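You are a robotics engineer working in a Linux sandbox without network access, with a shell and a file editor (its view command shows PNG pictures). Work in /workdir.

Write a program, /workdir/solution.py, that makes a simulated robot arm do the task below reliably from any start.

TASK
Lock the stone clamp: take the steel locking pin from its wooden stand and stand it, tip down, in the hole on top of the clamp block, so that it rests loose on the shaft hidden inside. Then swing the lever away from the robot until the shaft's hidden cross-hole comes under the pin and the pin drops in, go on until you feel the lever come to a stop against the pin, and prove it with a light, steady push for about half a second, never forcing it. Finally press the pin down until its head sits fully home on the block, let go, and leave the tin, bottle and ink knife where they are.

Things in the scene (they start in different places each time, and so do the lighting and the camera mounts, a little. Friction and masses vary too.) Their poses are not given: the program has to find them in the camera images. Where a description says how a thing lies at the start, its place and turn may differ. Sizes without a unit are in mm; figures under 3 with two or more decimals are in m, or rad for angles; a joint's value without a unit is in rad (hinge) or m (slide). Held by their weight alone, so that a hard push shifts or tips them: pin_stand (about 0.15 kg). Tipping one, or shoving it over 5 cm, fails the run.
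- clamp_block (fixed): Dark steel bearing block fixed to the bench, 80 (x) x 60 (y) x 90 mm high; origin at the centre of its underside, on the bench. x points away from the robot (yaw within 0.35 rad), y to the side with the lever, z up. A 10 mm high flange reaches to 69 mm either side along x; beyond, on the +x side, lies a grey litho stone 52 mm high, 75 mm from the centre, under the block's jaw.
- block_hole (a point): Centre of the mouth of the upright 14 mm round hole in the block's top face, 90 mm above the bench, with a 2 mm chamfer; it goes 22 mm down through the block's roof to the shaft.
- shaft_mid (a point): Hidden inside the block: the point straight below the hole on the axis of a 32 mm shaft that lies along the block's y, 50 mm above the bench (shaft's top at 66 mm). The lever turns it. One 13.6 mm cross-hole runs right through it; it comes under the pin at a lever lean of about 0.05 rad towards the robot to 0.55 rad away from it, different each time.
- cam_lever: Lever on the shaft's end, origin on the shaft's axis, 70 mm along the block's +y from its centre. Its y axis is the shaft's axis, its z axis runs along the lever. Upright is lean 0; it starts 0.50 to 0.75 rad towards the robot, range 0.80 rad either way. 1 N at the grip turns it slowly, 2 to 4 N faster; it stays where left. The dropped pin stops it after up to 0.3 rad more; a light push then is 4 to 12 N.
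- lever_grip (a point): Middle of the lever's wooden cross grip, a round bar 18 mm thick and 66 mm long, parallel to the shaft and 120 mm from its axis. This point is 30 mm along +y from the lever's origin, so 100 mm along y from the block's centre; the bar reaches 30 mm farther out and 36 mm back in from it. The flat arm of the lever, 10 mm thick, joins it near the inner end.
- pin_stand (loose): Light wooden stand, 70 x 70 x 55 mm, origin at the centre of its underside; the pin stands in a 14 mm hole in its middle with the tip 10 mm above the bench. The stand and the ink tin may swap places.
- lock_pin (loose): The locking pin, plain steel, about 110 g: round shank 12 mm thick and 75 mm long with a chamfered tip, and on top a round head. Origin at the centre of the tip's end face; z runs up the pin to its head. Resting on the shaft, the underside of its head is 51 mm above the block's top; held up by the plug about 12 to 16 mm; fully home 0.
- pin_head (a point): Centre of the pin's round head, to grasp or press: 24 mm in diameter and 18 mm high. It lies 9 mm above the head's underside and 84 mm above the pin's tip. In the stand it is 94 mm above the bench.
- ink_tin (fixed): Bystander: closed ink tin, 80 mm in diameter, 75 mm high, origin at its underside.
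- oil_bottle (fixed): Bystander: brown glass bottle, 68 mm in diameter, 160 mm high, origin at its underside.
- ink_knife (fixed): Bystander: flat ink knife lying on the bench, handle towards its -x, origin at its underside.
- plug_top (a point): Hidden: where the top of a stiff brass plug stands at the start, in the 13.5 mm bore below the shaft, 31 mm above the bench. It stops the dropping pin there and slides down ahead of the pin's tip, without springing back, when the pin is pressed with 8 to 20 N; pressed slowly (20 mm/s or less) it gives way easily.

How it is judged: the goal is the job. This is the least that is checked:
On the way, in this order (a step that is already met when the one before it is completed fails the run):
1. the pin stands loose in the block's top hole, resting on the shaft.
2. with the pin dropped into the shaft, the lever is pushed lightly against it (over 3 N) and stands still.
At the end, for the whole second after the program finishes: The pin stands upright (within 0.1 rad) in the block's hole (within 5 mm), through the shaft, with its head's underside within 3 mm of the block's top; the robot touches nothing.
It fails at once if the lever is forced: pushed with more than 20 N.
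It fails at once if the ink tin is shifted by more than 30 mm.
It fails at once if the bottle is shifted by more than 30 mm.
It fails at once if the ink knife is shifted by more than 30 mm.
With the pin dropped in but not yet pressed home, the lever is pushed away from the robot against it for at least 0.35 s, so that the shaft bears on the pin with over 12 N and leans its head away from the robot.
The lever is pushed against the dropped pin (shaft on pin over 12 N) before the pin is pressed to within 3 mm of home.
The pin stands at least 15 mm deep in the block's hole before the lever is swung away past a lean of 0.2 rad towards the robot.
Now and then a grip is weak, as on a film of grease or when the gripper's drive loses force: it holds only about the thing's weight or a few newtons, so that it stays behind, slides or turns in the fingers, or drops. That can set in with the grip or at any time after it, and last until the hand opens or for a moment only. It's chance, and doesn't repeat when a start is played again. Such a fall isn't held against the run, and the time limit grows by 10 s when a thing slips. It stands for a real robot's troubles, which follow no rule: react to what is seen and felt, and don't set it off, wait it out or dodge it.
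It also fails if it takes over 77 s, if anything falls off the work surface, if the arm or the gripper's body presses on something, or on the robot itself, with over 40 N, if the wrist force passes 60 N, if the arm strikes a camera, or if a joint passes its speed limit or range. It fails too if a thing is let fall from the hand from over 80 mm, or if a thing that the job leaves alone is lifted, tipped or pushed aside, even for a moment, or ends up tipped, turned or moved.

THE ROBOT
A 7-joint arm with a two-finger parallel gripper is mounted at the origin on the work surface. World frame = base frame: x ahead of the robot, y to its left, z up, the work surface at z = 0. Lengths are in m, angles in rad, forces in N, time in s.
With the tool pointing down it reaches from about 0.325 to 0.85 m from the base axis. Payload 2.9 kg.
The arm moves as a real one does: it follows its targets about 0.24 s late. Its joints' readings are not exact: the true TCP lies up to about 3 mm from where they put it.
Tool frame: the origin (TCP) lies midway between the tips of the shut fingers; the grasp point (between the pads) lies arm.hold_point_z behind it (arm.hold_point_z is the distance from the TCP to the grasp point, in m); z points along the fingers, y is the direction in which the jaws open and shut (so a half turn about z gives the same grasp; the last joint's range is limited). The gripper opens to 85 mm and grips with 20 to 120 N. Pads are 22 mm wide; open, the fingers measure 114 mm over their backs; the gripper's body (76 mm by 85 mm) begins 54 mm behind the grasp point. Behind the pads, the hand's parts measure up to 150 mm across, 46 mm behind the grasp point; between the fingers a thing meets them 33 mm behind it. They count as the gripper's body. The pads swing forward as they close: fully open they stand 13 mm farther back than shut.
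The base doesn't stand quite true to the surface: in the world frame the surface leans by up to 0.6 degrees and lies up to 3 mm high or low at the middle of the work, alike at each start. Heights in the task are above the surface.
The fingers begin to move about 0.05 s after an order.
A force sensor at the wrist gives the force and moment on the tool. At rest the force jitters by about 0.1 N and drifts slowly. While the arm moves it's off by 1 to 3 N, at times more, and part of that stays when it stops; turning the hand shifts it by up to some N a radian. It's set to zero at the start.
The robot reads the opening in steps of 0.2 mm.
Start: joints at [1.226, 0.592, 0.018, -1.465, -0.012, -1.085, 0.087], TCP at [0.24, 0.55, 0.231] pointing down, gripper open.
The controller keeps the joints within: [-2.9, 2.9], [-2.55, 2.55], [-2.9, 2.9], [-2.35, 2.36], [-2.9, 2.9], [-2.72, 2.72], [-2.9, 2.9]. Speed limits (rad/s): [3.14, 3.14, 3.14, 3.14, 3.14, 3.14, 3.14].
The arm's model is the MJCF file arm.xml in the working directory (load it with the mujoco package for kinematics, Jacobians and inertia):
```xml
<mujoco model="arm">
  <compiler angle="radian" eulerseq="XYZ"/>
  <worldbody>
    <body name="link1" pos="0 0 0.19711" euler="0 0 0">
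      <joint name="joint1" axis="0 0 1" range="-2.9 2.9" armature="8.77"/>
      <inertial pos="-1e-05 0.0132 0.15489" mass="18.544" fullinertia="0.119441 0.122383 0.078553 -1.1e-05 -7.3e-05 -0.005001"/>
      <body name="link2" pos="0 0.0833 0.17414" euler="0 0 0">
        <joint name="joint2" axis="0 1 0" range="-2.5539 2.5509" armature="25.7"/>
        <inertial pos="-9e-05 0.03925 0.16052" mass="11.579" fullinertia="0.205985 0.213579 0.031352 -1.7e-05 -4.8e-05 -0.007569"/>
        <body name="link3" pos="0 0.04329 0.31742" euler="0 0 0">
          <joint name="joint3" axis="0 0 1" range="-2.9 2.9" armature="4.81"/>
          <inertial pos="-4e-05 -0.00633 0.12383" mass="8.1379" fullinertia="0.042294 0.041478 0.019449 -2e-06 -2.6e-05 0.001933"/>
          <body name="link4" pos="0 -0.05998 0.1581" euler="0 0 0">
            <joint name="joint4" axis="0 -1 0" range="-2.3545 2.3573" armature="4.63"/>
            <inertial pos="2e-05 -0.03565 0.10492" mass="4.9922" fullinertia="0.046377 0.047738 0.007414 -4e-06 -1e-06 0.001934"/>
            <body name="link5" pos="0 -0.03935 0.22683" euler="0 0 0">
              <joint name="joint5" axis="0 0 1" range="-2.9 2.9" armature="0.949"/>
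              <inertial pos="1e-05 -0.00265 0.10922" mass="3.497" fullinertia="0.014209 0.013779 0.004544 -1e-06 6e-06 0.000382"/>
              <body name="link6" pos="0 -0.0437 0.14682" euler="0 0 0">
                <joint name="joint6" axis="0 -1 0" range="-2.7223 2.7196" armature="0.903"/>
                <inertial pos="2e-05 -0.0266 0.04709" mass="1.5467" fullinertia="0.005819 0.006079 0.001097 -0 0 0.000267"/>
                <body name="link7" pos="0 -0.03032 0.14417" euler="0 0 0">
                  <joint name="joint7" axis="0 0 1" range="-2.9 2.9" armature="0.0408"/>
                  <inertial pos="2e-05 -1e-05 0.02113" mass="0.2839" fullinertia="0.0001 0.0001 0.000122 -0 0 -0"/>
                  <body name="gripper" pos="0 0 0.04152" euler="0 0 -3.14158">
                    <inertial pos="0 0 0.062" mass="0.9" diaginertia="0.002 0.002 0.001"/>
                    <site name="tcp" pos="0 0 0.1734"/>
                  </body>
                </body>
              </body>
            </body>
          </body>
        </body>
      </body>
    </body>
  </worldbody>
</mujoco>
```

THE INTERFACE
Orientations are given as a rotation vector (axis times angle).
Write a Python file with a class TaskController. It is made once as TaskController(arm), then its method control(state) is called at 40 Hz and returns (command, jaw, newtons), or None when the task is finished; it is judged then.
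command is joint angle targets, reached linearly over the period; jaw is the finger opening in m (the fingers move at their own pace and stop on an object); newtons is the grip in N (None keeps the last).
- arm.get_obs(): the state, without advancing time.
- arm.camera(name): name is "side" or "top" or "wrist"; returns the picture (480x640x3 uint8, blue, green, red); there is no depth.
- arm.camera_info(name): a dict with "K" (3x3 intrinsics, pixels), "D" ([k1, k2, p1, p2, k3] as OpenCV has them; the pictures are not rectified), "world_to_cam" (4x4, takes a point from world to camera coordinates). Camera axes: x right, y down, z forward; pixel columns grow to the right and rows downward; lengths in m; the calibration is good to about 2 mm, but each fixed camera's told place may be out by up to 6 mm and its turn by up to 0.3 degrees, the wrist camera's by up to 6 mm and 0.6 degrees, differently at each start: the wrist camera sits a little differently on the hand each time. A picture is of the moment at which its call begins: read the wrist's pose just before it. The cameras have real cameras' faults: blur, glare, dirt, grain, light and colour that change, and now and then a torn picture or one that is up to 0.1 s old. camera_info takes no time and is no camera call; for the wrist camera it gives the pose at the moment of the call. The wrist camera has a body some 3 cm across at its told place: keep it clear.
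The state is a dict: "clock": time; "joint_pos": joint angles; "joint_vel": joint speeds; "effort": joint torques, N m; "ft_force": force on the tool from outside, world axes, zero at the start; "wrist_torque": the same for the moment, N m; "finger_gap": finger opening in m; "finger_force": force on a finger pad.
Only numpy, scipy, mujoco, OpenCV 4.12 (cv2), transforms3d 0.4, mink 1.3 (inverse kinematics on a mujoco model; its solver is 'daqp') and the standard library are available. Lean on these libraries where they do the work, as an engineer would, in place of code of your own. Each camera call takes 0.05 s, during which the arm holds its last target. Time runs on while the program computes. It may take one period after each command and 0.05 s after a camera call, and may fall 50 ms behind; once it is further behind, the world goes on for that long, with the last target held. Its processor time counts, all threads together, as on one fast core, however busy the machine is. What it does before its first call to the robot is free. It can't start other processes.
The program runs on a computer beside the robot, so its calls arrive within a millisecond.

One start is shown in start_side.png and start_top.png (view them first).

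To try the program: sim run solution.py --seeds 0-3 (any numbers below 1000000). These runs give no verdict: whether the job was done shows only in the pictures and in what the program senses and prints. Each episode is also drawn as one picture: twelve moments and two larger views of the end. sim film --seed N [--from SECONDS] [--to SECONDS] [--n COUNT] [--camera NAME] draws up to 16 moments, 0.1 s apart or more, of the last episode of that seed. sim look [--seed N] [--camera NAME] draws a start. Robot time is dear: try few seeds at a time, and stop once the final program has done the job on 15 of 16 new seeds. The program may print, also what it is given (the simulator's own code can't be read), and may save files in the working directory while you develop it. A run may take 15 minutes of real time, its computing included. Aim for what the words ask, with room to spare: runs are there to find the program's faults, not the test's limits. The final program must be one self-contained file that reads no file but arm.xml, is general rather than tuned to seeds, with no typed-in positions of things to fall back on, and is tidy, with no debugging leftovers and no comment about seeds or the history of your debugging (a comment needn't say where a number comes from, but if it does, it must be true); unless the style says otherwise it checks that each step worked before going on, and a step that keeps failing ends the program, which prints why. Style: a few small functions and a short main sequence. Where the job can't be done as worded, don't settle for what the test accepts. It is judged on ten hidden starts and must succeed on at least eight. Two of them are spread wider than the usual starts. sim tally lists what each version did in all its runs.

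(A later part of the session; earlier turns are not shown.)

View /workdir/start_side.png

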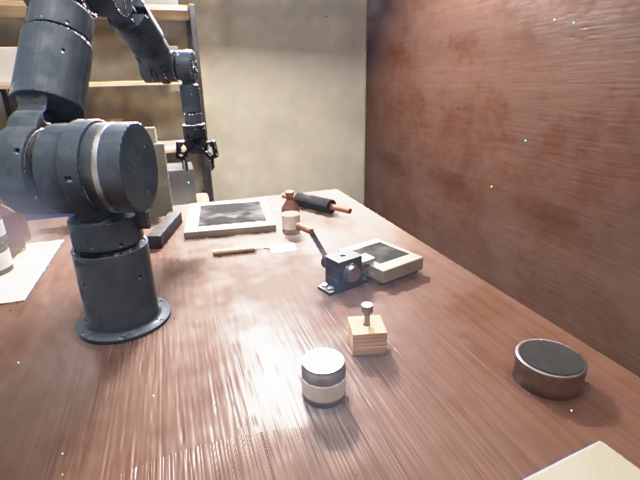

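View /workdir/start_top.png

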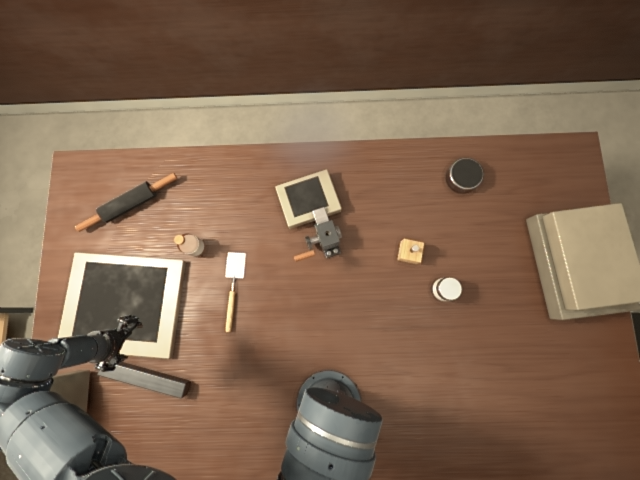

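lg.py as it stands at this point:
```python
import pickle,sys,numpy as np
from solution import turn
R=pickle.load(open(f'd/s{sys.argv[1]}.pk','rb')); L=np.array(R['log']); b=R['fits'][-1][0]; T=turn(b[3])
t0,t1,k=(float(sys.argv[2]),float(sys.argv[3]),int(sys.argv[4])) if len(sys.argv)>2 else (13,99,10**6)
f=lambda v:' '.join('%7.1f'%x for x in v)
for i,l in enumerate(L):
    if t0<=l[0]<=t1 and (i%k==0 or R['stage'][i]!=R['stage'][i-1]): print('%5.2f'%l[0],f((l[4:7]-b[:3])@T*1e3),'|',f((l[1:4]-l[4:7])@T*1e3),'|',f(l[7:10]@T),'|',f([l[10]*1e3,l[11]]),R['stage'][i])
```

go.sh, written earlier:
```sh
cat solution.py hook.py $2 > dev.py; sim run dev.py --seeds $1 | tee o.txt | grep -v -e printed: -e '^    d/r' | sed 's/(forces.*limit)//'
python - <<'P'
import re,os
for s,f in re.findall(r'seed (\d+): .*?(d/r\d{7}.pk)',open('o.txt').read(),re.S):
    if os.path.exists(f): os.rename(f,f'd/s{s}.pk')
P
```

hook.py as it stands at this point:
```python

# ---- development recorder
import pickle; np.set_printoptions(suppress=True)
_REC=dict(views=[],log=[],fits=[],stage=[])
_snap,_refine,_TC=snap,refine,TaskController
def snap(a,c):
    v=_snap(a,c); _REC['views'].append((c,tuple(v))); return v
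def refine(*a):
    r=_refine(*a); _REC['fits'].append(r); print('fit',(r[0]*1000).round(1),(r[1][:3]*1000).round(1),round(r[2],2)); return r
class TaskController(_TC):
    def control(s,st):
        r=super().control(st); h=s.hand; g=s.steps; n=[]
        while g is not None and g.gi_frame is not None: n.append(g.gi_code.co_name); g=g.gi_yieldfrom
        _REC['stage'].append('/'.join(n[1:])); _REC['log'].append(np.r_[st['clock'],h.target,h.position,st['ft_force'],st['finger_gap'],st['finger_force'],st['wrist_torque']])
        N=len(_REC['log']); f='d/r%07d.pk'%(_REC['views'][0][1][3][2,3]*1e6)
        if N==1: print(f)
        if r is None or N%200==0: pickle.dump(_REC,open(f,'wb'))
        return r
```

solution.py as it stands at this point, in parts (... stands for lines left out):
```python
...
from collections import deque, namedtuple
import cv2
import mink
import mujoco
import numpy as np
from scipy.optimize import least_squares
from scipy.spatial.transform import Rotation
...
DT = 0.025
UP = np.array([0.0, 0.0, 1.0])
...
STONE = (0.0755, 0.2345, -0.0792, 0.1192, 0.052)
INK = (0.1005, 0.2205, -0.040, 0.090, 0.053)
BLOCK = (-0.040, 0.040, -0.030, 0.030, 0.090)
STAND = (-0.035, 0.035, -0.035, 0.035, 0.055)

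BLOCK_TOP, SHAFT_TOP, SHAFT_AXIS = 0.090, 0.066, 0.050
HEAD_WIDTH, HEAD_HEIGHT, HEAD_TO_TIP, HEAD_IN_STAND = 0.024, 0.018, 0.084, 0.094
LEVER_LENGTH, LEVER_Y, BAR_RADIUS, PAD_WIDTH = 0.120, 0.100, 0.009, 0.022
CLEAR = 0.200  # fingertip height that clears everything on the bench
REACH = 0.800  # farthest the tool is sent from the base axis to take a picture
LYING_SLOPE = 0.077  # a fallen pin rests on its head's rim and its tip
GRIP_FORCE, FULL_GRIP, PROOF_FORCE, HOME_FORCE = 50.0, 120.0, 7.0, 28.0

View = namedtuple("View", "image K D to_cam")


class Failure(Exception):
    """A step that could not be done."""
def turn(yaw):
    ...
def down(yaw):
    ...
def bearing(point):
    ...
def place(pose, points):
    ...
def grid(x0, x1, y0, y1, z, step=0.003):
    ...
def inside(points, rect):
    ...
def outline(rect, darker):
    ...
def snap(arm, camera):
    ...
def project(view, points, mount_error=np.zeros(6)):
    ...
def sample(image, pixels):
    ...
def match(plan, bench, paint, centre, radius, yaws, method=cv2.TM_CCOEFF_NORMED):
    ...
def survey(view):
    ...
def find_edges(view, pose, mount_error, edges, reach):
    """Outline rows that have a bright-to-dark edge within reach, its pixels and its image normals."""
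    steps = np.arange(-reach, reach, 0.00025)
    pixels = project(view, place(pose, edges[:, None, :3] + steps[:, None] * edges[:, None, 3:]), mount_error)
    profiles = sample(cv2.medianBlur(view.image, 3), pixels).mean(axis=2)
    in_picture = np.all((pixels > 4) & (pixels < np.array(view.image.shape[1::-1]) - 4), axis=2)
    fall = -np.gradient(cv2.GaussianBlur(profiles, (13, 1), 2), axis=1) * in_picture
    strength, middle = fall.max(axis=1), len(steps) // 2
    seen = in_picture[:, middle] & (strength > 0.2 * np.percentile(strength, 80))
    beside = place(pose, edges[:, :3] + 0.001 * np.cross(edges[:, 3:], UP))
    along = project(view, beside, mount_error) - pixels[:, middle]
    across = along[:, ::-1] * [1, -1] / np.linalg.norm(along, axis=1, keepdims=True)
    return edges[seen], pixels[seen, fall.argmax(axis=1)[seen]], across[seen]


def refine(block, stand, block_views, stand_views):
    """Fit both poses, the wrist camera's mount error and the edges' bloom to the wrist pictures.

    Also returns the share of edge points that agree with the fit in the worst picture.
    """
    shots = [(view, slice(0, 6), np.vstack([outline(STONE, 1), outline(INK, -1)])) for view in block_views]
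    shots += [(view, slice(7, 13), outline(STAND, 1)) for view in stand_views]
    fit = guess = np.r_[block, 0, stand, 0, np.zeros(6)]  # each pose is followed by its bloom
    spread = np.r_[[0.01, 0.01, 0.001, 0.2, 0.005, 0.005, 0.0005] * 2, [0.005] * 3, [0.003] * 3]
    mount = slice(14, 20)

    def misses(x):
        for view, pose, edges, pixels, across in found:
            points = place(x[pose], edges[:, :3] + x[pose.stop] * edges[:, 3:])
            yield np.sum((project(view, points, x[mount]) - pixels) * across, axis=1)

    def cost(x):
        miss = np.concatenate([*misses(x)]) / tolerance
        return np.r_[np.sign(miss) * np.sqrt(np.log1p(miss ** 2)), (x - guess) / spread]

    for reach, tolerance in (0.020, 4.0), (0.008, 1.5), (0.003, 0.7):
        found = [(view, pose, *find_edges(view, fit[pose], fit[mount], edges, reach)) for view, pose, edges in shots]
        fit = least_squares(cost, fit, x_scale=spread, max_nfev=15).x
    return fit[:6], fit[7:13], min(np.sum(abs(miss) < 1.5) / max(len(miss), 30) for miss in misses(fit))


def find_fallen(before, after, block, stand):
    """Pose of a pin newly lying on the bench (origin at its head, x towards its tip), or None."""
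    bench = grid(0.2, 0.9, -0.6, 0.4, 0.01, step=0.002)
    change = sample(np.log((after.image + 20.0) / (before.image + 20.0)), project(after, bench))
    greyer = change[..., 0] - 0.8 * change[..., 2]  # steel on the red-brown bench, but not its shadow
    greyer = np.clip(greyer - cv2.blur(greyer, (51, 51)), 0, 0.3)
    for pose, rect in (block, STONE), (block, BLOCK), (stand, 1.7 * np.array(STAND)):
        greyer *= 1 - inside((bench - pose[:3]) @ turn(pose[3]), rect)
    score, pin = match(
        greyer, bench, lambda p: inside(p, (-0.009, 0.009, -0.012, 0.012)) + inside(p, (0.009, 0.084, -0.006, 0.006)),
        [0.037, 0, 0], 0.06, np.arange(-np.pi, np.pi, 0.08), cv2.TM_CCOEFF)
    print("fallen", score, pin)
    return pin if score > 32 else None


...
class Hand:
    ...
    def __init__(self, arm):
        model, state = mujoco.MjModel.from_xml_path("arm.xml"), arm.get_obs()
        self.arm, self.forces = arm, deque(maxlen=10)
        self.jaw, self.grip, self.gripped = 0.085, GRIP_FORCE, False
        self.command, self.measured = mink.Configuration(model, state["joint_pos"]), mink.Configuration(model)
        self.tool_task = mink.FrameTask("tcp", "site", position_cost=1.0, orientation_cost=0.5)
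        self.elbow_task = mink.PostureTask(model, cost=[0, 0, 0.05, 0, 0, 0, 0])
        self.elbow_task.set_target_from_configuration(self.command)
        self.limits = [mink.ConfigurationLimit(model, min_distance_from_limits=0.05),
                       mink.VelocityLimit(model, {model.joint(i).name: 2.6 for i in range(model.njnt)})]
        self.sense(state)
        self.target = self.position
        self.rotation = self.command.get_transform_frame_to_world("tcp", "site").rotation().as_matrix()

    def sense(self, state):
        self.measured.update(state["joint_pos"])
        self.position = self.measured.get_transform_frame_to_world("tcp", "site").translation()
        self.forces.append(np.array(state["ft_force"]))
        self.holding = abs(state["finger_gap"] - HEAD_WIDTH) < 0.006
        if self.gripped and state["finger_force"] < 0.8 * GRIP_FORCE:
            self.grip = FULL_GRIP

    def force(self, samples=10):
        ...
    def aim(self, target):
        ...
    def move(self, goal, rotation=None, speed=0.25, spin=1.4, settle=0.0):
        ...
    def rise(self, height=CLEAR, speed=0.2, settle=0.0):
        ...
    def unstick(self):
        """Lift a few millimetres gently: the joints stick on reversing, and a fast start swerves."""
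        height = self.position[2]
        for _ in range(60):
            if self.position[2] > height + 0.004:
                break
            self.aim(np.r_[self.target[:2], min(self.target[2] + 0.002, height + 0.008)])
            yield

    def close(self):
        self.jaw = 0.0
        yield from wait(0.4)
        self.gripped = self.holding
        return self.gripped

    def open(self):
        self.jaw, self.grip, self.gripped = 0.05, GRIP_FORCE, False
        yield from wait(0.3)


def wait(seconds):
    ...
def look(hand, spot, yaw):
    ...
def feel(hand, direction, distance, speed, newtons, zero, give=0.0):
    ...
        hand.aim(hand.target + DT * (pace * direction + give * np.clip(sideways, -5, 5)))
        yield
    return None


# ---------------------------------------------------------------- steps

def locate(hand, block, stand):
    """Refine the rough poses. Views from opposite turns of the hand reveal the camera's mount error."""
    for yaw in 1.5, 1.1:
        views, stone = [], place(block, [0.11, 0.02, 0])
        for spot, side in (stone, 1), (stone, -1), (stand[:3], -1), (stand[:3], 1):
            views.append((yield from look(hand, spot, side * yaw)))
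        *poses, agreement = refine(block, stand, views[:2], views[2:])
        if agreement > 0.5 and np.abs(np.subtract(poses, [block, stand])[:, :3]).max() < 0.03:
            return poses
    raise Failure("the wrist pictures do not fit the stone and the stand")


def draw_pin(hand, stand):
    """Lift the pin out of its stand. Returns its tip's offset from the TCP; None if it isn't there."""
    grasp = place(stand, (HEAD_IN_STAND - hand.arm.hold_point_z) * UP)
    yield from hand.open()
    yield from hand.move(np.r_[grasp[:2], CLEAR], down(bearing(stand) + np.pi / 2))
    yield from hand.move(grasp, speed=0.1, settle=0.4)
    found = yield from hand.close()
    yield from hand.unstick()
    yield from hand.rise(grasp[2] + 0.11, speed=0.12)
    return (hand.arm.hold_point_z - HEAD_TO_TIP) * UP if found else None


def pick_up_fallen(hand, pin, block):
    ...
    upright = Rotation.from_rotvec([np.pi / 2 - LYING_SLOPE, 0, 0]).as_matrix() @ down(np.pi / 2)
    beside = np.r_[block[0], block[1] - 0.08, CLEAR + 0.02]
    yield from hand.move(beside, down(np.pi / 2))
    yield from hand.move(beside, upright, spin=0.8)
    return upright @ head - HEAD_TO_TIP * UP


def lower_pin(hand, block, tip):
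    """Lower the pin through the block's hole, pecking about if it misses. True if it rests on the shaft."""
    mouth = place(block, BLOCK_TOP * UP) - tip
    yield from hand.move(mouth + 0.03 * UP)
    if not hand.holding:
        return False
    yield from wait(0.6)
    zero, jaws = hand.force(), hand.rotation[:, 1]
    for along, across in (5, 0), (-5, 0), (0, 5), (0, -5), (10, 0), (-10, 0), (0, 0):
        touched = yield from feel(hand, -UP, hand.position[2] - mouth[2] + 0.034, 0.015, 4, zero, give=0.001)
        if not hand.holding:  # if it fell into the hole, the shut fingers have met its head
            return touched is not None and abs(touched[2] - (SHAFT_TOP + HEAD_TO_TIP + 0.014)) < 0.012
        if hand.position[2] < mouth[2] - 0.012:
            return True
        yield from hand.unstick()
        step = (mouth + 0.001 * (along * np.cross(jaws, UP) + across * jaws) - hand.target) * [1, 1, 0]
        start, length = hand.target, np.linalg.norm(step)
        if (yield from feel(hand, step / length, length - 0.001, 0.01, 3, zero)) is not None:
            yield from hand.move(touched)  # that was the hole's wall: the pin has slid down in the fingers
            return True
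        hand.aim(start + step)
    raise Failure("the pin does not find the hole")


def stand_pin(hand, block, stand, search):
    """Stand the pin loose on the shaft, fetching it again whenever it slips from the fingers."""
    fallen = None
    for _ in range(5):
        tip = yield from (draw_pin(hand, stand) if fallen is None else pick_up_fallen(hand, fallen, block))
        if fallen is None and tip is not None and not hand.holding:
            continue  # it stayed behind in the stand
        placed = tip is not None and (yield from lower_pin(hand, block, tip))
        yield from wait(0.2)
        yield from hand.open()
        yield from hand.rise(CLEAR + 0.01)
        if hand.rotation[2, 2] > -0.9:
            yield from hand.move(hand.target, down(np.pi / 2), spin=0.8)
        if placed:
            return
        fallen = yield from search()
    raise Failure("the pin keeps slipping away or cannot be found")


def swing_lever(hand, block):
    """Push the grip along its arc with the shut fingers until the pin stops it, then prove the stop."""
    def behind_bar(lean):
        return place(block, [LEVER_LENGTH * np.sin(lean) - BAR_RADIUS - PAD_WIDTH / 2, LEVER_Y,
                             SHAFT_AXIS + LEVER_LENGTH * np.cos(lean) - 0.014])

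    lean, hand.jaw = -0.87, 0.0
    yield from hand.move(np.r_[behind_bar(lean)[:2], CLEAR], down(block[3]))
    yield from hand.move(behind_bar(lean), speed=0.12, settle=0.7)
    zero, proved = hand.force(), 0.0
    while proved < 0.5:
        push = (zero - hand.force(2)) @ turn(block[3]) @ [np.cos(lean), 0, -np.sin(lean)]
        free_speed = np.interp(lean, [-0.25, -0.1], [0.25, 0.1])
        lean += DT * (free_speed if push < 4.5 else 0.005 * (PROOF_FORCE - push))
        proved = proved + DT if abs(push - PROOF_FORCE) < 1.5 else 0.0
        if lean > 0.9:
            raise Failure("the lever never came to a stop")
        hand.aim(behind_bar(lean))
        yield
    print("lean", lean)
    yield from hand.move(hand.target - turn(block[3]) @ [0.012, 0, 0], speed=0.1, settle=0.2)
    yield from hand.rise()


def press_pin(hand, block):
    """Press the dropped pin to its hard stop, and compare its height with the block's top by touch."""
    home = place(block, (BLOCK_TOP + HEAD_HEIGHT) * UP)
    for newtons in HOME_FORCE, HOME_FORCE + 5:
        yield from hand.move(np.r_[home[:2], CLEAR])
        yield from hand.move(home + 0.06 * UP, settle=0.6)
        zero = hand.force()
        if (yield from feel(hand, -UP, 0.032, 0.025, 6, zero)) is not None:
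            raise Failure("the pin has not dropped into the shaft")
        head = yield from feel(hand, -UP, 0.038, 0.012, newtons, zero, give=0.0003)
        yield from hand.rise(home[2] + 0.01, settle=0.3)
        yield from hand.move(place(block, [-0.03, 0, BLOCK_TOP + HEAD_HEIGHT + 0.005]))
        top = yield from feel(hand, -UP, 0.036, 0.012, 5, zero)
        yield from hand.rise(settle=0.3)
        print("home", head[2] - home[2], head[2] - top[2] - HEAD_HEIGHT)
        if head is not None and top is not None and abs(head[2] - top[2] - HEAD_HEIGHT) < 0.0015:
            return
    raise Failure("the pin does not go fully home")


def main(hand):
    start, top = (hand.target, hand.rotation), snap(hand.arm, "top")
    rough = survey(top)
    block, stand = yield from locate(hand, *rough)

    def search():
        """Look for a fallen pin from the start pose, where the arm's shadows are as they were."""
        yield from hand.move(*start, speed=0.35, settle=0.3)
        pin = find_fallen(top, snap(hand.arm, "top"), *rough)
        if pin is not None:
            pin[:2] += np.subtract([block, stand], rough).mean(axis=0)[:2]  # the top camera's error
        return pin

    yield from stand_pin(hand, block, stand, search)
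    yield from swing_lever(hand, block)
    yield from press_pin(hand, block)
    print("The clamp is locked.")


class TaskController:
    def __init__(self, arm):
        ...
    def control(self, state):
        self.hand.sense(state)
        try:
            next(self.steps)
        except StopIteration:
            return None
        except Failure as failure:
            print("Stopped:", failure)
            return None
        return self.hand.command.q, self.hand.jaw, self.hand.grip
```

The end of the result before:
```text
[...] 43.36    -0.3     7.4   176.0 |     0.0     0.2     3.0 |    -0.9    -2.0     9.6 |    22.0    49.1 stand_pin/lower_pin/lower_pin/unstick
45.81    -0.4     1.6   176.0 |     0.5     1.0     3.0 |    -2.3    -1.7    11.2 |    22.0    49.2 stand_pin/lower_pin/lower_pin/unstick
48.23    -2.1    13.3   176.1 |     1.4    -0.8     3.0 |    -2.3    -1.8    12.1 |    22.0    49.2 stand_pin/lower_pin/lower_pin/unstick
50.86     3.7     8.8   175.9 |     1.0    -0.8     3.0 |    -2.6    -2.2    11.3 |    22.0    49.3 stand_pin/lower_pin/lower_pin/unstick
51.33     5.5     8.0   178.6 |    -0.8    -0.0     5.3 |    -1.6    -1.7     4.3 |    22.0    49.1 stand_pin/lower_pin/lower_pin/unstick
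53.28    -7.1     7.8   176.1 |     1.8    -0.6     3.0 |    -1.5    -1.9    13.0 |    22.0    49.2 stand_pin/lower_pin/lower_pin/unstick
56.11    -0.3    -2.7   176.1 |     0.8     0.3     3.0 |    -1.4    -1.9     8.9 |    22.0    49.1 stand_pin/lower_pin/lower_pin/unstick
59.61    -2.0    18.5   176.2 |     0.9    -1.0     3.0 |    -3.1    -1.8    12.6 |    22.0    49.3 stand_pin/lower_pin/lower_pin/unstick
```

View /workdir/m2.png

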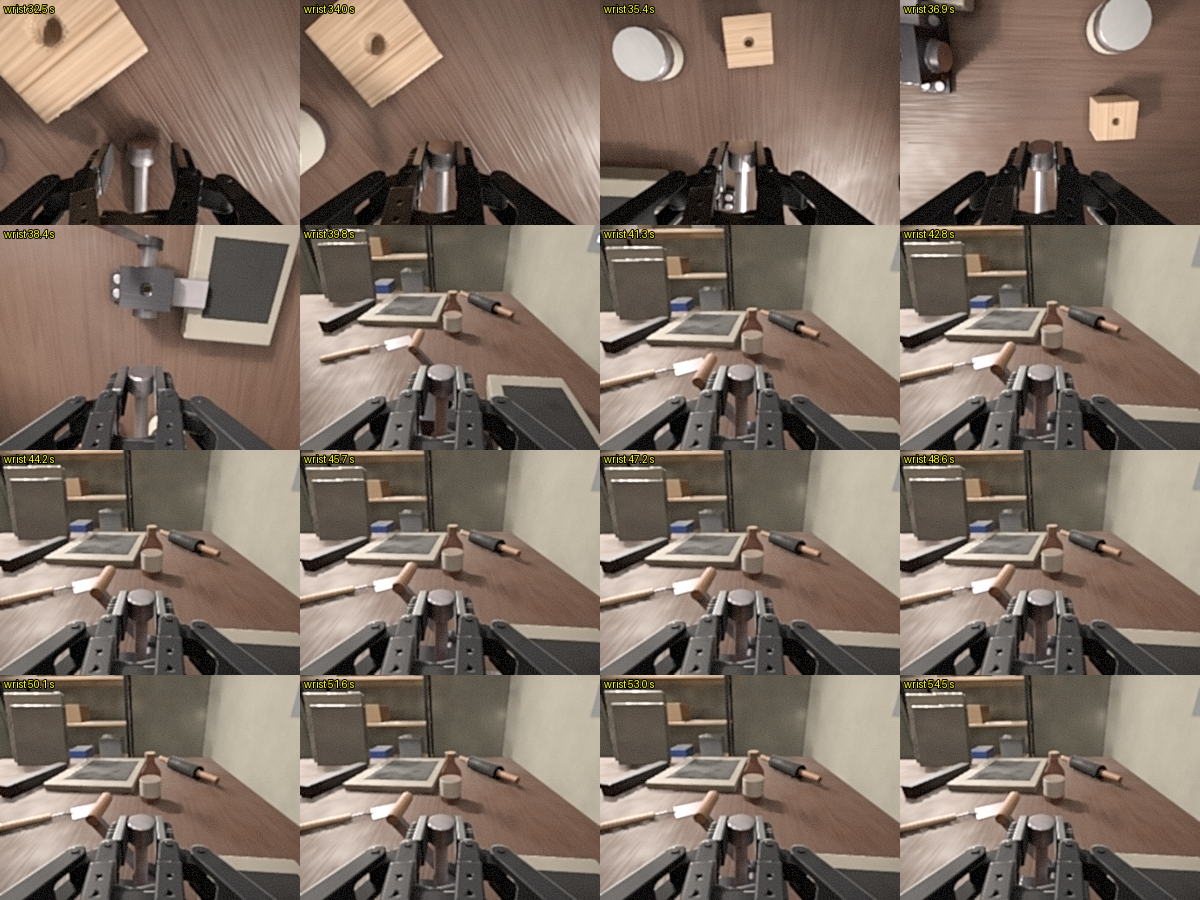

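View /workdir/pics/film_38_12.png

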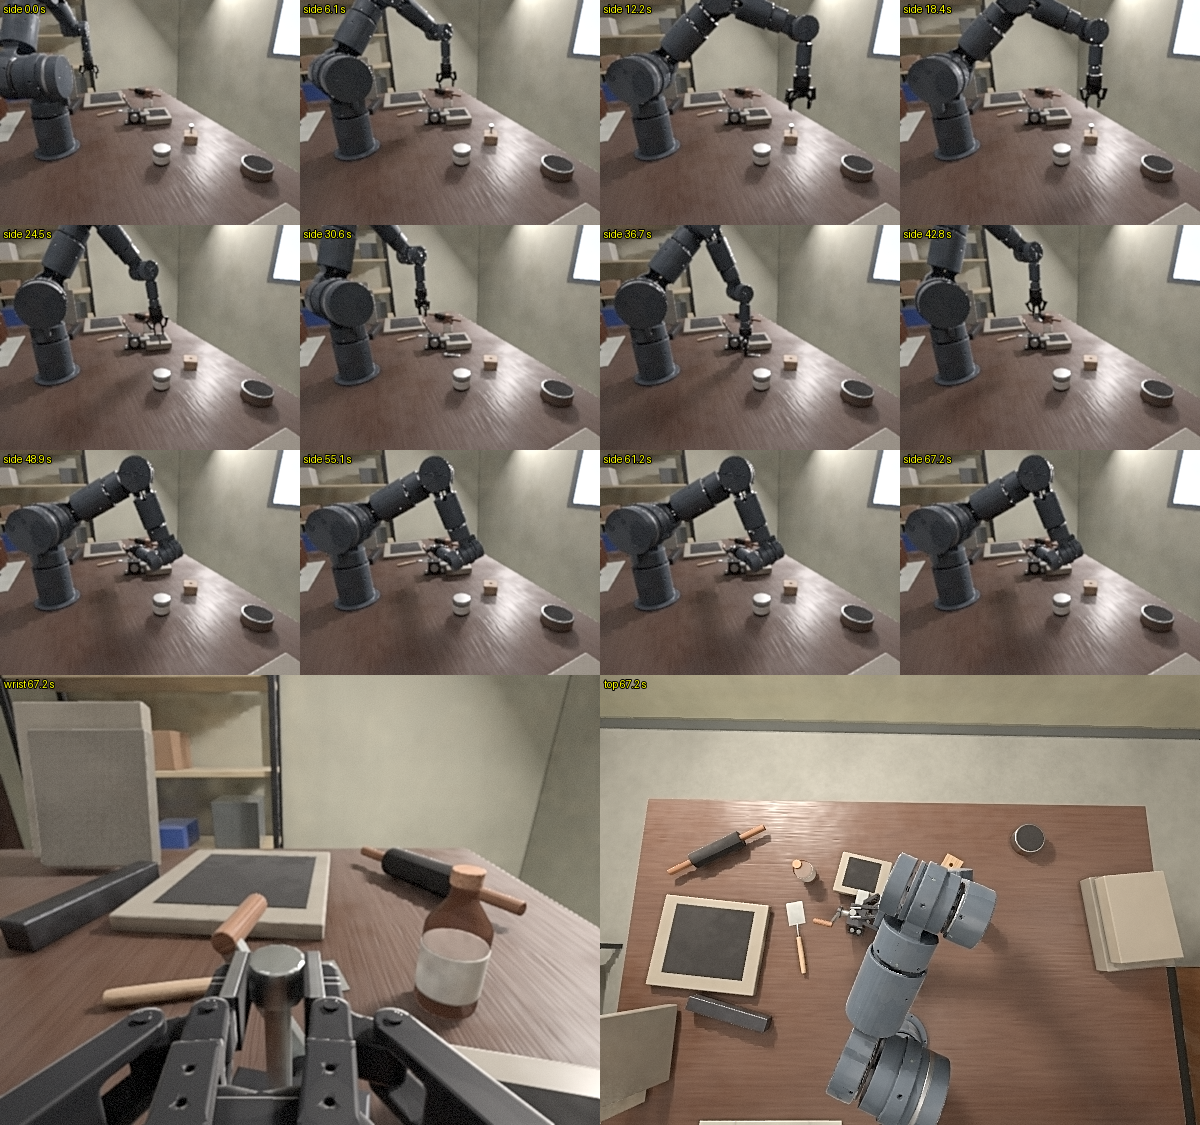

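```bash
cd /workdir; python - <<'E'
import re
s=open('solution.py').read()
def rep(a,b):
    global s
    assert s.count(a)==1,a
    s=s.replace(a,b)
rep("GRIP_FORCE, FULL_GRIP, PROOF_FORCE, HOME_FORCE = 50.0, 120.0, 7.0, 28.0","GRIP_FORCE, PROOF_FORCE, HOME_FORCE = 50.0, 7.0, 28.0\nPECKS = [(0.0045, a) for a in np.radians(range(30, 360, 60))] + [(0.0085, a) for a in np.radians(range(0, 360, 36))]")
rep("self.arm, self.forces = arm, deque(maxlen=10)\n        self.jaw, self.grip, self.gripped = 0.085, GRIP_FORCE, False","self.arm, self.jaw, self.forces = arm, 0.085, deque(maxlen=10)")
rep('''        if self.gripped and state["finger_force"] < 0.8 * GRIP_FORCE:
            self.grip = FULL_GRIP
''','')
rep('''        self.jaw = 0.0
        yield from wait(0.4)
        self.gripped = self.holding
        return self.gripped
''','''        """Shut on the pin's head; if that is not what the fingers meet, open again and return False."""
        self.jaw = 0.0
        yield from wait(0.4)
        found = self.holding
        if not found:
            yield from self.open()
        return found
''')
rep("self.jaw, self.grip, self.gripped = 0.05, GRIP_FORCE, False","self.jaw = 0.05")
rep("self.hand.grip","GRIP_FORCE")
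s=re.sub(r' *print\("(fallen|lean|home)".*\n','',s)
a=s.index("def lower_pin"); b=s.index("def stand_pin")
s=s[:a]+'''def lower_pin(hand, block, tip):
    """Lower the pin through the block's hole, pecking in rings if it misses. True if it rests on the shaft."""
    mouth = place(block, BLOCK_TOP * UP) - tip
    yield from hand.move(mouth + 0.03 * UP)
    if not hand.holding:
        return False
    yield from wait(0.6)
    zero = hand.force()
    for radius, angle in PECKS:
        touched = yield from feel(hand, -UP, hand.position[2] - mouth[2] + 0.034, 0.015, 4, zero, give=0.001)
        if not hand.holding:  # if it fell into the hole, the shut fingers have met its head
            return touched is not None and abs(touched[2] - (SHAFT_TOP + HEAD_TO_TIP + 0.014)) < 0.012
        if hand.position[2] < mouth[2] - 0.012:
            return True
        yield from hand.unstick()
        spot = np.r_[(mouth + radius * turn(-angle) @ hand.rotation[:, 1])[:2], hand.target[2]]
        length = np.linalg.norm(spot - hand.target)
        if (yield from feel(hand, (spot - hand.target) / length, length - 0.002, 0.01, 3, zero)) is not None:
            yield from hand.move(touched)  # the hole's wall: the pin is in, but has slid down in the fingers
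            return True
        hand.aim(spot)
    raise Failure("the pin does not find the hole")


'''+s[b:]
rep("lean, hand.jaw = -0.87","lean, hand.jaw = -0.9")
rep('''    zero, proved = hand.force(), 0.0
    while proved < 0.5:
        push = (zero - hand.force(2)) @ turn(block[3]) @ [np.cos(lean), 0, -np.sin(lean)]
''','''    zero, proved, deadline = hand.force(), 0.0, hand.clock + 22
    while proved < 0.5:
        load = zero - hand.force(2)
        if np.linalg.norm(load) > 15 or lean > 0.9 or hand.clock > deadline:
            raise Failure("the lever does not come to a light, steady stop")
        push = load @ turn(block[3]) @ [np.cos(lean), 0, -np.sin(lean)]
''')
rep('''        if lean > 0.9:
            raise Failure("the lever never came to a stop")
''','')
rep('''        self.measured.update(''','''        self.clock = state["clock"]
        self.measured.update(''')
open('solution.py','w').write(s)
E
cat >> hook.py <<'E'
_feel=feel
def feel(h,d,dist,*a,**k):
    r=yield from _feel(h,d,dist,*a,**k)
    if r is not None: print('touch t=%.1f z=%.1f'%(h.clock,r[2]*1e3),'' if d[2] else 'SIDE')
    return r
E
cat > sm.py <<'E'
import pickle,sys,numpy as np
from solution import turn
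for s in sys.argv[1:]:
    R=pickle.load(open(f'd/s{s}.pk','rb')); L=np.array(R['log']); b=R['fits'][-1][0]; S=np.array(R['stage'])
    i=np.where(S=='swing_lever')[0]
    if not len(i): print(s,'no lever'); continue
    j=np.arange(i[0],i[-1]+30); F=(L[i[0]-10:i[0],7:10].mean(0)-L[j,7:10])@turn(b[3]); P=(L[j,4:7]-b[:3])@turn(b[3]); lean=np.arctan2(P[:,0]+.02,P[:,2]-.036)
    push=F[:,0]*np.cos(lean)-F[:,2]*np.sin(lean); late=lean>-.1; v=np.gradient(lean,.025)
    held=(abs(L[:,10]-.023)<.002)&(abs(np.gradient(L[:,10]))<.0003)
    ins=np.array(['lower_pin/feel' in x for x in S]); lat=np.linalg.norm(L[ins,7:9]-L[ins,7:9][:5].mean(0),axis=1).max()
    print(s,'wristcam %3.0f'%R['views'][1][1][0].mean(),'stop %.2f'%lean.max(),'peak %.1f'%np.linalg.norm(F,axis=1).max(),'proof %.1f'%push[-45:-30].mean(),'still>4N %.2fs'%(((push>4)&late&(abs(v)<.02)).sum()/40),'lat %.1f'%lat,'weak %.2fs min %.0f'%((held&(L[:,11]<42)).sum()/40,L[held,11].min()),'grips',sum('close' in y and 'close' not in x for x,y in zip(S,S[1:])))
E
bash go.sh 6,12 drop.py; python sm.py 6 12
```

```text
seed 6: ran (77.98 s, 0.47 s of it while the program computed)
  peaks : {'wrist_N': 36.42, 'joint_speed': 0.78}
    fit [552.9  47.7   0.3 -82.9  10.7   3.7] [ 447.6 -285.2    0.1] 0.93
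    touch t=43.4 z=177.7 
    touch t=47.2 z=153.6 
    touch t=72.3 z=109.2 
    touch t=75.5 z=91.1 
    The clamp is locked.
seed 12: stopped at 77.00 s: out of time (77.0 s, 0.5 s of it while the program computed)
  peaks : {'wrist_N': 13.62, 'joint_speed': 0.77}
    fit [ 457.4  162.3    0.3 -226.1   10.7   -5.2] [ 665.9 -196.5   -0.1] 0.79
    touch t=43.8 z=177.8 
    touch t=46.1 z=177.7 
    touch t=47.9 z=177.8 
    touch t=49.9 z=177.9 
    touch t=51.7 z=177.9 
    touch t=54.0 z=178.0 
    touch t=56.1 z=177.9 
    touch t=59.8 z=153.8 
seed 6 drawn, picture: /workdir/pics/film_40_6.png
seed 12 drawn, picture: /workdir/pics/film_40_12.png
2 run
6 wristcam 109 stop 0.66 peak 6.9 proof 6.5 still>4N 0.68s lat 1.2 weak 0.00s min 49 grips 2
12 wristcam   1 stop 0.33 peak 7.4 proof 6.7 still>4N 0.68s lat 4.1 weak 0.00s min 49 grips 2
```

```bash
cd /workdir; md5sum solution.py; bash go.sh 1000-1007 | grep -v drawn; python sm.py $(seq 1000 1007)
```

```text
ee343e8d5d9ffa20097c73fb81bd7514  solution.py
seed 1000: ran (24.44 s, 0.54 s of it while the program computed)
  peaks : {'wrist_N': 1.56, 'joint_speed': 0.78}
    fit [ 432.2   56.3   -0.1 -200.5   -0.1    0.1] [ 568.9 -281.9   -0.3] 0.3
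    fit [ 445.9   54.     0.2 -202.7    2.7   -1.2] [ 569.7 -281.9   -0.5] 0.47
    Stopped: the wrist pictures do not fit the stone and the stand
seed 1001: ran (50.53 s, 0.26 s of it while the program computed)
  peaks : {'wrist_N': 36.1, 'joint_speed': 0.77}
    fit [535.9 -84.9  -0.2 257.4   8.2   1. ] [ 568.3 -324.1   -0. ] 0.91
    touch t=23.8 z=132.8 
    touch t=44.9 z=108.3 
    touch t=48.1 z=90.2 
    The clamp is locked.
seed 1002: ran (53.15 s, 0.25 s of it while the program computed)
  peaks : {'wrist_N': 34.87, 'joint_speed': 0.77}
    fit [579.6 -47.5   0.1 -77.8   9.7   0.5] [ 561.1 -329.8    0.2] 1.0
    touch t=24.2 z=133.4 
    touch t=47.5 z=108.7 
    touch t=50.7 z=90.6 
    The clamp is locked.
seed 1003: ran (49.86 s, 0.26 s of it while the program computed)
  peaks : {'wrist_N': 33.14, 'joint_speed': 0.76}
    fit [645.4 -55.7  -0.4 121.8  10.5   2.7] [ 634.9 -301.1    0.3] 0.98
    touch t=24.0 z=133.3 
    touch t=44.2 z=108.7 
    touch t=47.4 z=90.6 
    The clamp is locked.
seed 1004: ran (47.88 s, 0.23 s of it while the program computed)
  peaks : {'wrist_N': 38.35, 'joint_speed': 0.77}
    fit [490.3  -4.5   0.2 -76.1   9.4   0.3] [ 576.7 -181.4    0.3] 1.0
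    touch t=22.9 z=132.7 
    touch t=42.2 z=108.8 
    touch t=45.4 z=90.6 
    The clamp is locked.
seed 1005: ran (49.13 s, 0.21 s of it while the program computed)
  peaks : {'wrist_N': 35.72, 'joint_speed': 0.78}
    fit [538.2 165.6   0.3  95.9  10.2   1.5] [ 478.  -232.1   -0. ] 0.99
    touch t=24.2 z=133.9 
    touch t=43.6 z=109.9 
    touch t=46.7 z=91.8 
    The clamp is locked.
seed 1006: ran (52.44 s, 0.22 s of it while the program computed)
  peaks : {'wrist_N': 37.12, 'joint_speed': 0.77}
    fit [ 546.1   19.1   -0.3 -187.4   10.2    1.1] [ 652.8 -280.5   -0.2] 0.94
    touch t=24.0 z=132.9 
    touch t=46.9 z=109.0 
    touch t=50.0 z=90.9 
    The clamp is locked.
seed 1007: ran (55.04 s, 0.27 s of it while the program computed)
  peaks : {'wrist_N': 39.03, 'joint_speed': 0.77}
    fit [ 601.2  205.6    0.2 -215.3    9.     3.8] [ 436.8 -324.1   -0.2] 0.94
    touch t=25.6 z=134.8 
    touch t=44.3 z=110.3 
    touch t=45.3 z=110.0 
    touch t=51.6 z=110.0 
    touch t=52.7 z=110.0 
    Stopped: the pin does not go fully home
8 run
1000 no lever
1001 wristcam   7 stop 0.52 peak 7.2 proof 6.8 still>4N 0.57s lat 1.2 weak 0.00s min 49 grips 1
1002 wristcam 111 stop 0.70 peak 7.2 proof 6.9 still>4N 0.65s lat 1.1 weak 0.00s min 49 grips 1
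1003 wristcam 127 stop 0.42 peak 7.6 proof 6.7 still>4N 0.60s lat 1.0 weak 0.00s min 49 grips 1
1004 wristcam 147 stop 0.32 peak 6.9 proof 6.5 still>4N 0.70s lat 1.3 weak 0.00s min 49 grips 1
1005 wristcam  61 stop 0.35 peak 7.4 proof 6.7 still>4N 0.62s lat 1.3 weak 0.00s min 49 grips 1
1006 wristcam  83 stop 0.67 peak 7.2 proof 6.8 still>4N 0.57s lat 1.6 weak 0.00s min 49 grips 1
1007 wristcam  80 stop 0.28 peak 7.6 proof 7.0 still>4N 0.62s lat 2.7 weak 0.00s min 49 grips 1
```

```bash
cd /workdir; python lg.py 1007 44.2 45.6 3; python - <<'E'
from solution import *
import pickle
R=pickle.load(open('d/s1000.pk','rb')); V=[View(*v) for c,v in R['views']]; b,s=survey(V[0]); print(b,s)
o=[]
for i,v in enumerate(V[1:]):
    print(v.image.mean(),np.percentile(v.image,99.5))
    im=np.uint8(np.clip(np.log1p(v.image.astype(float))*80,0,255))
    for p in project(v,place(b,np.vstack([outline(STONE,1),outline(INK,1)])[:,:3]) if i%4<2 else place(s,outline(STAND,1)[:,:3])): cv2.circle(im,tuple(int(x) for x in p),1,(0,255,0))
    o.append(im)
cv2.imwrite('m.png',cv2.resize(np.vstack([np.hstack(o[:4]),np.hstack(o[4:])]),None,fx=.75,fy=.75,interpolation=cv2.INTER_AREA))
E
```

View /workdir/m.png

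```text
44.22    -0.2     0.0   110.2 |    -0.1    -1.1    -4.3 |    -8.1     3.5    25.3 |    -0.0    12.4 press_pin/feel/feel
44.27    -0.2     0.0   110.1 |    -0.1    -1.1     1.0 |    -9.3     3.1    29.0 |    -0.0    14.4 press_pin/rise/move
44.29    -0.2     0.0   110.1 |    -0.1    -1.1     1.2 |    -9.8     3.1    30.6 |     0.0    15.1 press_pin/rise/move
44.37    -0.2     0.0   110.1 |    -0.1    -1.1     3.0 |   -10.2     3.2    32.1 |     0.0    15.8 press_pin/rise/move
44.44    -0.2     0.0   110.1 |    -0.1    -1.1     5.9 |   -10.3     3.1    32.3 |     0.0    15.9 press_pin/rise/move
44.52    -0.2     0.0   110.1 |    -0.1    -1.1     7.7 |   -10.3     3.2    32.4 |     0.0    15.9 press_pin/rise/move
44.59    -0.2     0.0   110.1 |    -0.1    -1.1     7.9 |   -10.1     3.1    32.3 |     0.0    15.9 press_pin/rise/move/wait
44.67    -0.2     0.0   110.1 |    -0.1    -1.1     7.9 |   -10.3     3.1    32.4 |     0.0    15.9 press_pin/rise/move/wait
44.74    -0.3    -0.0   110.1 |    -0.1    -1.0     7.9 |    -8.0     4.3    29.6 |    -0.0    14.6 press_pin/rise/move/wait
44.82    -0.3    -0.1   110.1 |    -0.0    -1.0     7.8 |    -5.1     5.2    26.3 |    -0.0    13.0 press_pin/rise/move/wait
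44.89    -0.3    -0.1   110.2 |    -0.1    -1.0     7.8 |    -3.5     5.2    18.8 |    -0.0     9.3 press_pin/move
44.97    -0.4    -0.1   110.3 |    -2.6    -1.0     7.3 |    -3.0     5.1    16.6 |    -0.0     8.1 press_pin/move
45.04    -0.4    -0.1   110.3 |    -9.8    -0.9     6.1 |    -2.8     5.0    15.8 |    -0.0     7.7 press_pin/move
45.12    -0.4    -0.1   110.4 |   -19.1    -0.8     4.4 |    -1.0     5.0     9.8 |    -0.0     4.6 press_pin/move
45.19    -3.0    -2.3   110.2 |   -23.8     1.4     3.4 |     3.4     5.7    10.9 |     0.0     5.5 press_pin/move
45.27    -7.5    -5.2   110.0 |   -21.8     4.3     3.2 |     4.4     5.4    14.5 |     0.0     6.8 press_pin/move
45.32   -10.6    -5.4   109.8 |   -18.7     4.6     1.0 |     6.2     4.7    15.3 |    -0.0     7.3 press_pin/rise/move
45.34   -12.5    -5.4   109.8 |   -16.9     4.5     1.3 |     6.1     3.1    14.9 |    -0.0     7.2 press_pin/rise/move
45.42   -17.7    -5.3   109.5 |   -11.6     4.4     4.5 |     5.6     3.1    13.5 |    -0.0     6.7 press_pin/rise/move
45.49   -23.2    -5.9   107.8 |    -6.2     5.0    13.9 |    -1.3     4.6     0.8 |    -0.0     0.0 press_pin/rise/move
45.57   -27.5    -7.0   105.9 |    -1.8     6.1    28.3 |    -1.0     4.3    -1.1 |     0.0     0.0 press_pin/rise/move
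[ 0.45021929  0.05125229  0.         -0.2         0.          0.        ] [ 0.568 -0.278  0.     0.48   0.     0.   ]
0.06892361111111112 3.0
1.2884700520833334 194.0
0.3883517795138889 15.0
0.2963997395833333 15.0
0.1581467013888889 8.0
2.6673036024305556 236.0
0.47444878472222224 15.0
0.19996636284722222 12.0
```

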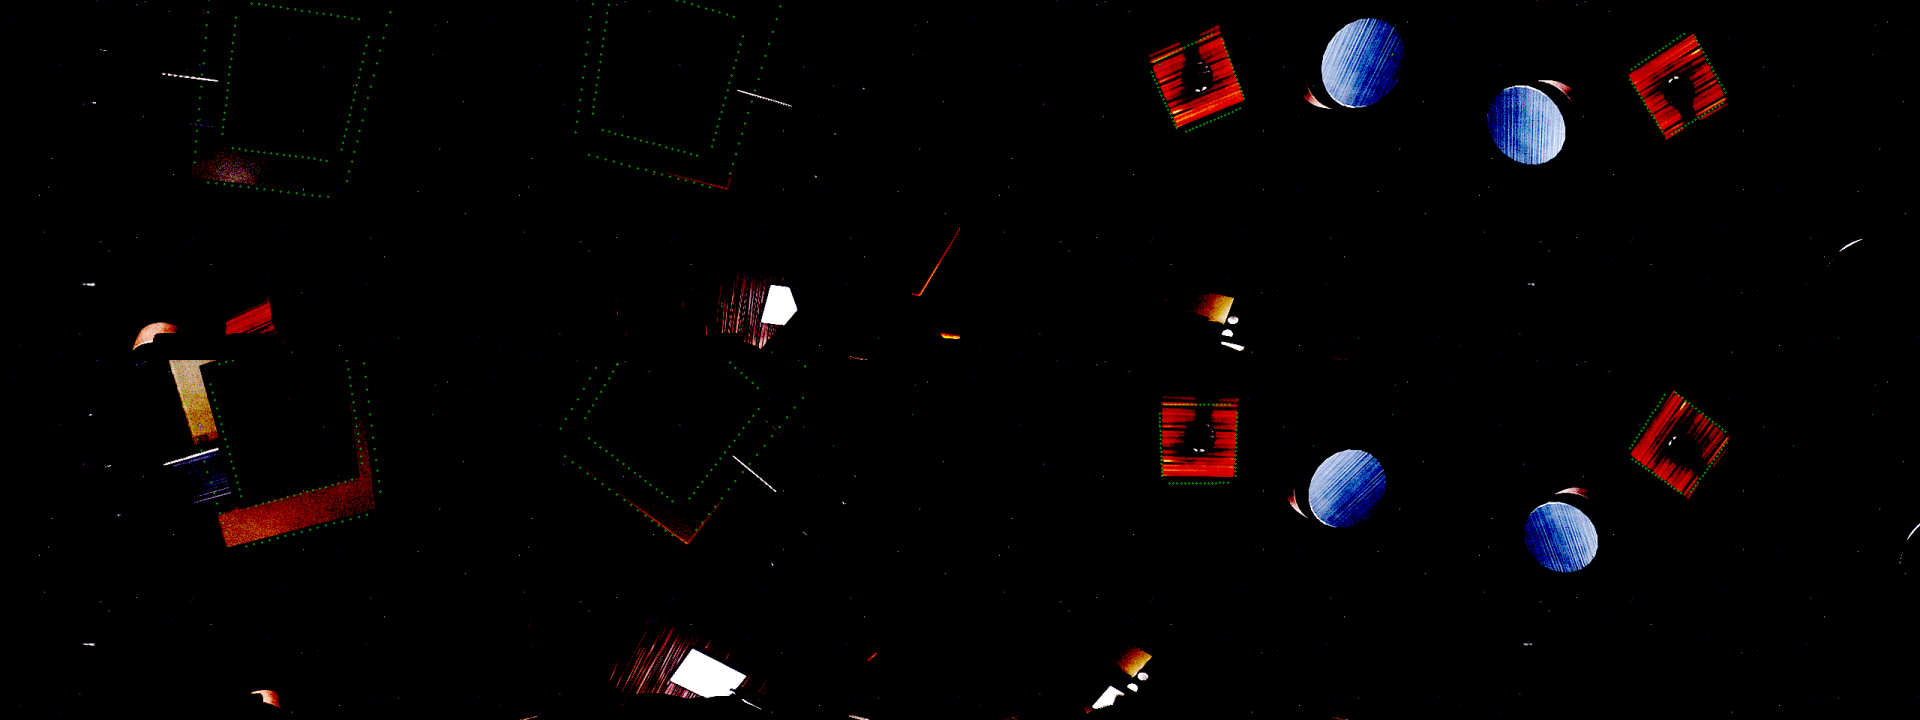

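```bash
cd /workdir; python - <<'E'
s=open('solution.py').read()
def rep(a,b):
    global s
    assert s.count(a)==1,a
    s=s.replace(a,b)
a=s.index("def refine"); b=s.index("def find_fallen")
s=s[:a]+'''def silhouette(view, pose, rect):
    """Outline of a box standing on the bench: where a side faces the camera, its lower edge."""
    edges = outline(rect, 1)
    eye = (np.linalg.inv(view.to_cam)[:3, 3] - pose[:3]) @ turn(pose[3])
    edges[np.sum((eye - edges[:, :3]) * edges[:, 3:], axis=1) > 0, 2] = 0
    return edges


def refine(block, stand, top, block_views, stand_views):
    """Fit both poses to the edges in all pictures, along with each camera's mount error and bloom.

    Also returns how many edge points in the wrist pictures agree with the stone and with the stand.
    """
    fit = guess = np.r_[block, stand, np.zeros(14)]
    of_block, of_stand, of_wrist, of_top = slice(0, 6), slice(6, 12), slice(12, 19), slice(19, 26)
    spread = np.r_[[0.01, 0.01, 0.001, 0.2, 0.005, 0.005] * 2, ([0.004] * 3 + [0.003] * 3 + [0.0005]) * 2]
    shots = [(view, of_block, np.vstack([silhouette(view, block, STONE), outline(INK, -1)]))
             for view in (top, *block_views)]
    shots += [(view, of_stand, silhouette(view, stand, STAND)) for view in (top, *stand_views)]
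    shots = [(view, pose, of_top if view is top else of_wrist, edges) for view, pose, edges in shots]

    def misses(x):
        for view, pose, camera, edges, pixels, across in found:
            points = place(x[pose], edges[:, :3] + x[camera][6] * edges[:, 3:])
            yield np.sum((project(view, points, x[camera][:6]) - pixels) * across, axis=1) if len(edges) else []

    def cost(x):
        miss = np.concatenate([*misses(x)]) / tolerance
        return np.r_[np.sign(miss) * np.sqrt(np.log1p(miss ** 2)), (x - guess) / spread]

    for reach, tolerance in (0.020, 4.0), (0.008, 1.5), (0.004, 0.7):
        found = [(view, pose, camera, *find_edges(view, fit[pose], fit[camera][:6], edges, reach))
                 for view, pose, camera, edges in shots]
        fit = least_squares(cost, fit, x_scale=spread, max_nfev=12).x
    agreeing = [np.sum(np.abs(miss) < 1.5) for miss in misses(fit)]
    return fit[of_block], fit[of_stand], sum(agreeing[1:1 + len(block_views)]), sum(agreeing[-len(stand_views):])


'''+s[b:]
rep("(strength > 0.2 * np.percentile(strength, 80))","(strength > max(0.2 * np.percentile(strength, 80), 0.15))")
a=s.index("def locate"); b=s.index("def draw_pin")
s=s[:a]+'''def locate(hand, top, block, stand):
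    """Refine the rough poses. Views from opposite turns of the hand reveal the camera's mount error.

    If shadow keeps hiding the stone from the wrist, the top picture ties the block to the stand.
    """
    block_views, stand_views = [], []
    for yaw, over_stone in (1.5, [0.11, 0.02, 0]), (0.9, [0.13, 0.02, 0]):
        for side in 1, -1:
            block_views.append((yield from look(hand, place(block, over_stone), side * yaw)))
        for side in -1, 1:
            stand_views.append((yield from look(hand, stand[:3], side * yaw)))
        *poses, on_stone, on_stand = refine(block, stand, top, block_views, stand_views)
        sound = on_stand > 50 and np.abs(np.subtract(poses, [block, stand])[:, :3]).max() < 0.03
        if sound and on_stone > 50:
            break
    if not sound:
        raise Failure("the wrist pictures do not fit the stone and the stand")
    return poses


'''+s[b:]
rep("locate(hand, *rough)","locate(hand, top, *rough)")
rep('''        for _ in range(60):
            if self.position[2] > height + 0.004:
                break
            self.aim(np.r_[self.target[:2], min(self.target[2] + 0.002, height + 0.008)])
''','''        for lead in np.linspace(0.007, 0.02, 100):
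            if self.position[2] > height + 0.004:
                break
            self.aim(np.r_[self.target[:2], min(self.target[2] + 0.002, height + lead)])
''')
rep('''        yield from hand.rise(home[2] + 0.01, settle=0.3)
        yield from hand.move(place(block, [-0.03, 0, BLOCK_TOP + HEAD_HEIGHT + 0.005]))
        top = yield from feel(hand, -UP, 0.036, 0.012, 5, zero)
''','''        yield from hand.unstick()
        yield from hand.move(hand.target - turn(block[3]) @ [0.03, 0, 0], speed=0.1, settle=0.2)
        top = yield from feel(hand, -UP, hand.position[2] - BLOCK_TOP + 0.01, 0.015, 5, zero)
''')
rep("50.0, 7.0, 28.0","50.0, 7.0, 24.0"); rep("0.038, 0.012, newtons","0.038, 0.01, newtons")
open('solution.py','w').write(s)
E
sed -i "s/round(r\[2\],2))/r[2],r[3])/" hook.py
cat > t3.py <<'E'
from solution import *
import pickle,glob,time
np.set_printoptions(precision=1,suppress=True,linewidth=200)
for f in sorted(glob.glob('d/s*.pk')):
    R=pickle.load(open(f,'rb')); V=[View(*v) for c,v in R['views']]; b,s=survey(V[0]); H=lambda p:place(p,.09*UP)[:2]*1e3
    t=time.process_time(); r=refine(b,s,V[0],V[1:3],V[3:5]); t=time.process_time()-t
    k=refine(b,s,V[0],[v._replace(image=v.image*0) for v in V[1:3]],V[3:5])
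    print(f,'%3.0f'%V[1].image.mean(),H(r[0]),'vs old',H(r[0])-H(R['fits'][-1][0]),r[2],r[3],'blind',H(k[0])-H(r[0]),'z',r[0][2].round(4),r[1][2].round(4),round(t,2))
    if '1000' in f: r=refine(b,s,V[0],V[1:3]+V[5:7],V[3:5]+V[7:9]); print(H(r[0]),r[2:])
E
python t3.py
```

```text
d/s1.pk   0 [588.4 198.6] vs old [ 0.3 -0.1] 105 115 blind [2.8 5.3] z -0.0 0.0001 1.44
d/s1000.pk   0 [446.9  54.3] vs old [1.1 0.6] 1 86 blind [0.2 0.5] z -0.0 -0.0004 0.39
[445.5  53.5] (np.int64(29), np.int64(156))
d/s1001.pk   7 [536.  -85.5] vs old [0.1 0.1] 174 128 blind [2.5 0.4] z -0.0014 0.0011 1.31
d/s1002.pk 111 [579.8 -48.6] vs old [ 0.1 -0.3] 190 128 blind [1.1 0.1] z -0.0008 0.0016 1.33
d/s1003.pk 127 [645.6 -56.5] vs old [-0.   0.2] 183 128 blind [-0.7  1.1] z -0.0009 0.0008 1.51
d/s1004.pk 147 [490.5  -5.2] vs old [0.1 0.1] 194 128 blind [-1.  -0.4] z -0.0009 0.001 1.21
d/s1005.pk  61 [538.3 164.7] vs old [0.  0.1] 177 128 blind [1.4 0.8] z -0.0008 0.0011 1.42
d/s1006.pk  83 [546.3  17.7] vs old [ 0.1 -0.4] 177 128 blind [1.  1.2] z -0.0009 0.0009 1.53
d/s1007.pk  80 [601.6 204.5] vs old [ 0.  -0.3] 175 128 blind [3.1 2.5] z -0.0002 0.0006 1.33
Traceback (most recent call last):
  File "/workdir/t3.py", line 8, in <module>
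    print(f,'%3.0f'%V[1].image.mean(),H(r[0]),'vs old',H(r[0])-H(R['fits'][-1][0]),r[2],r[3],'blind',H(k[0])-H(r[0]),'z',r[0][2].round(4),r[1][2].round(4),round(t,2))
                                                                 ~~~~~~~~~^^^^
IndexError: list index out of range
```

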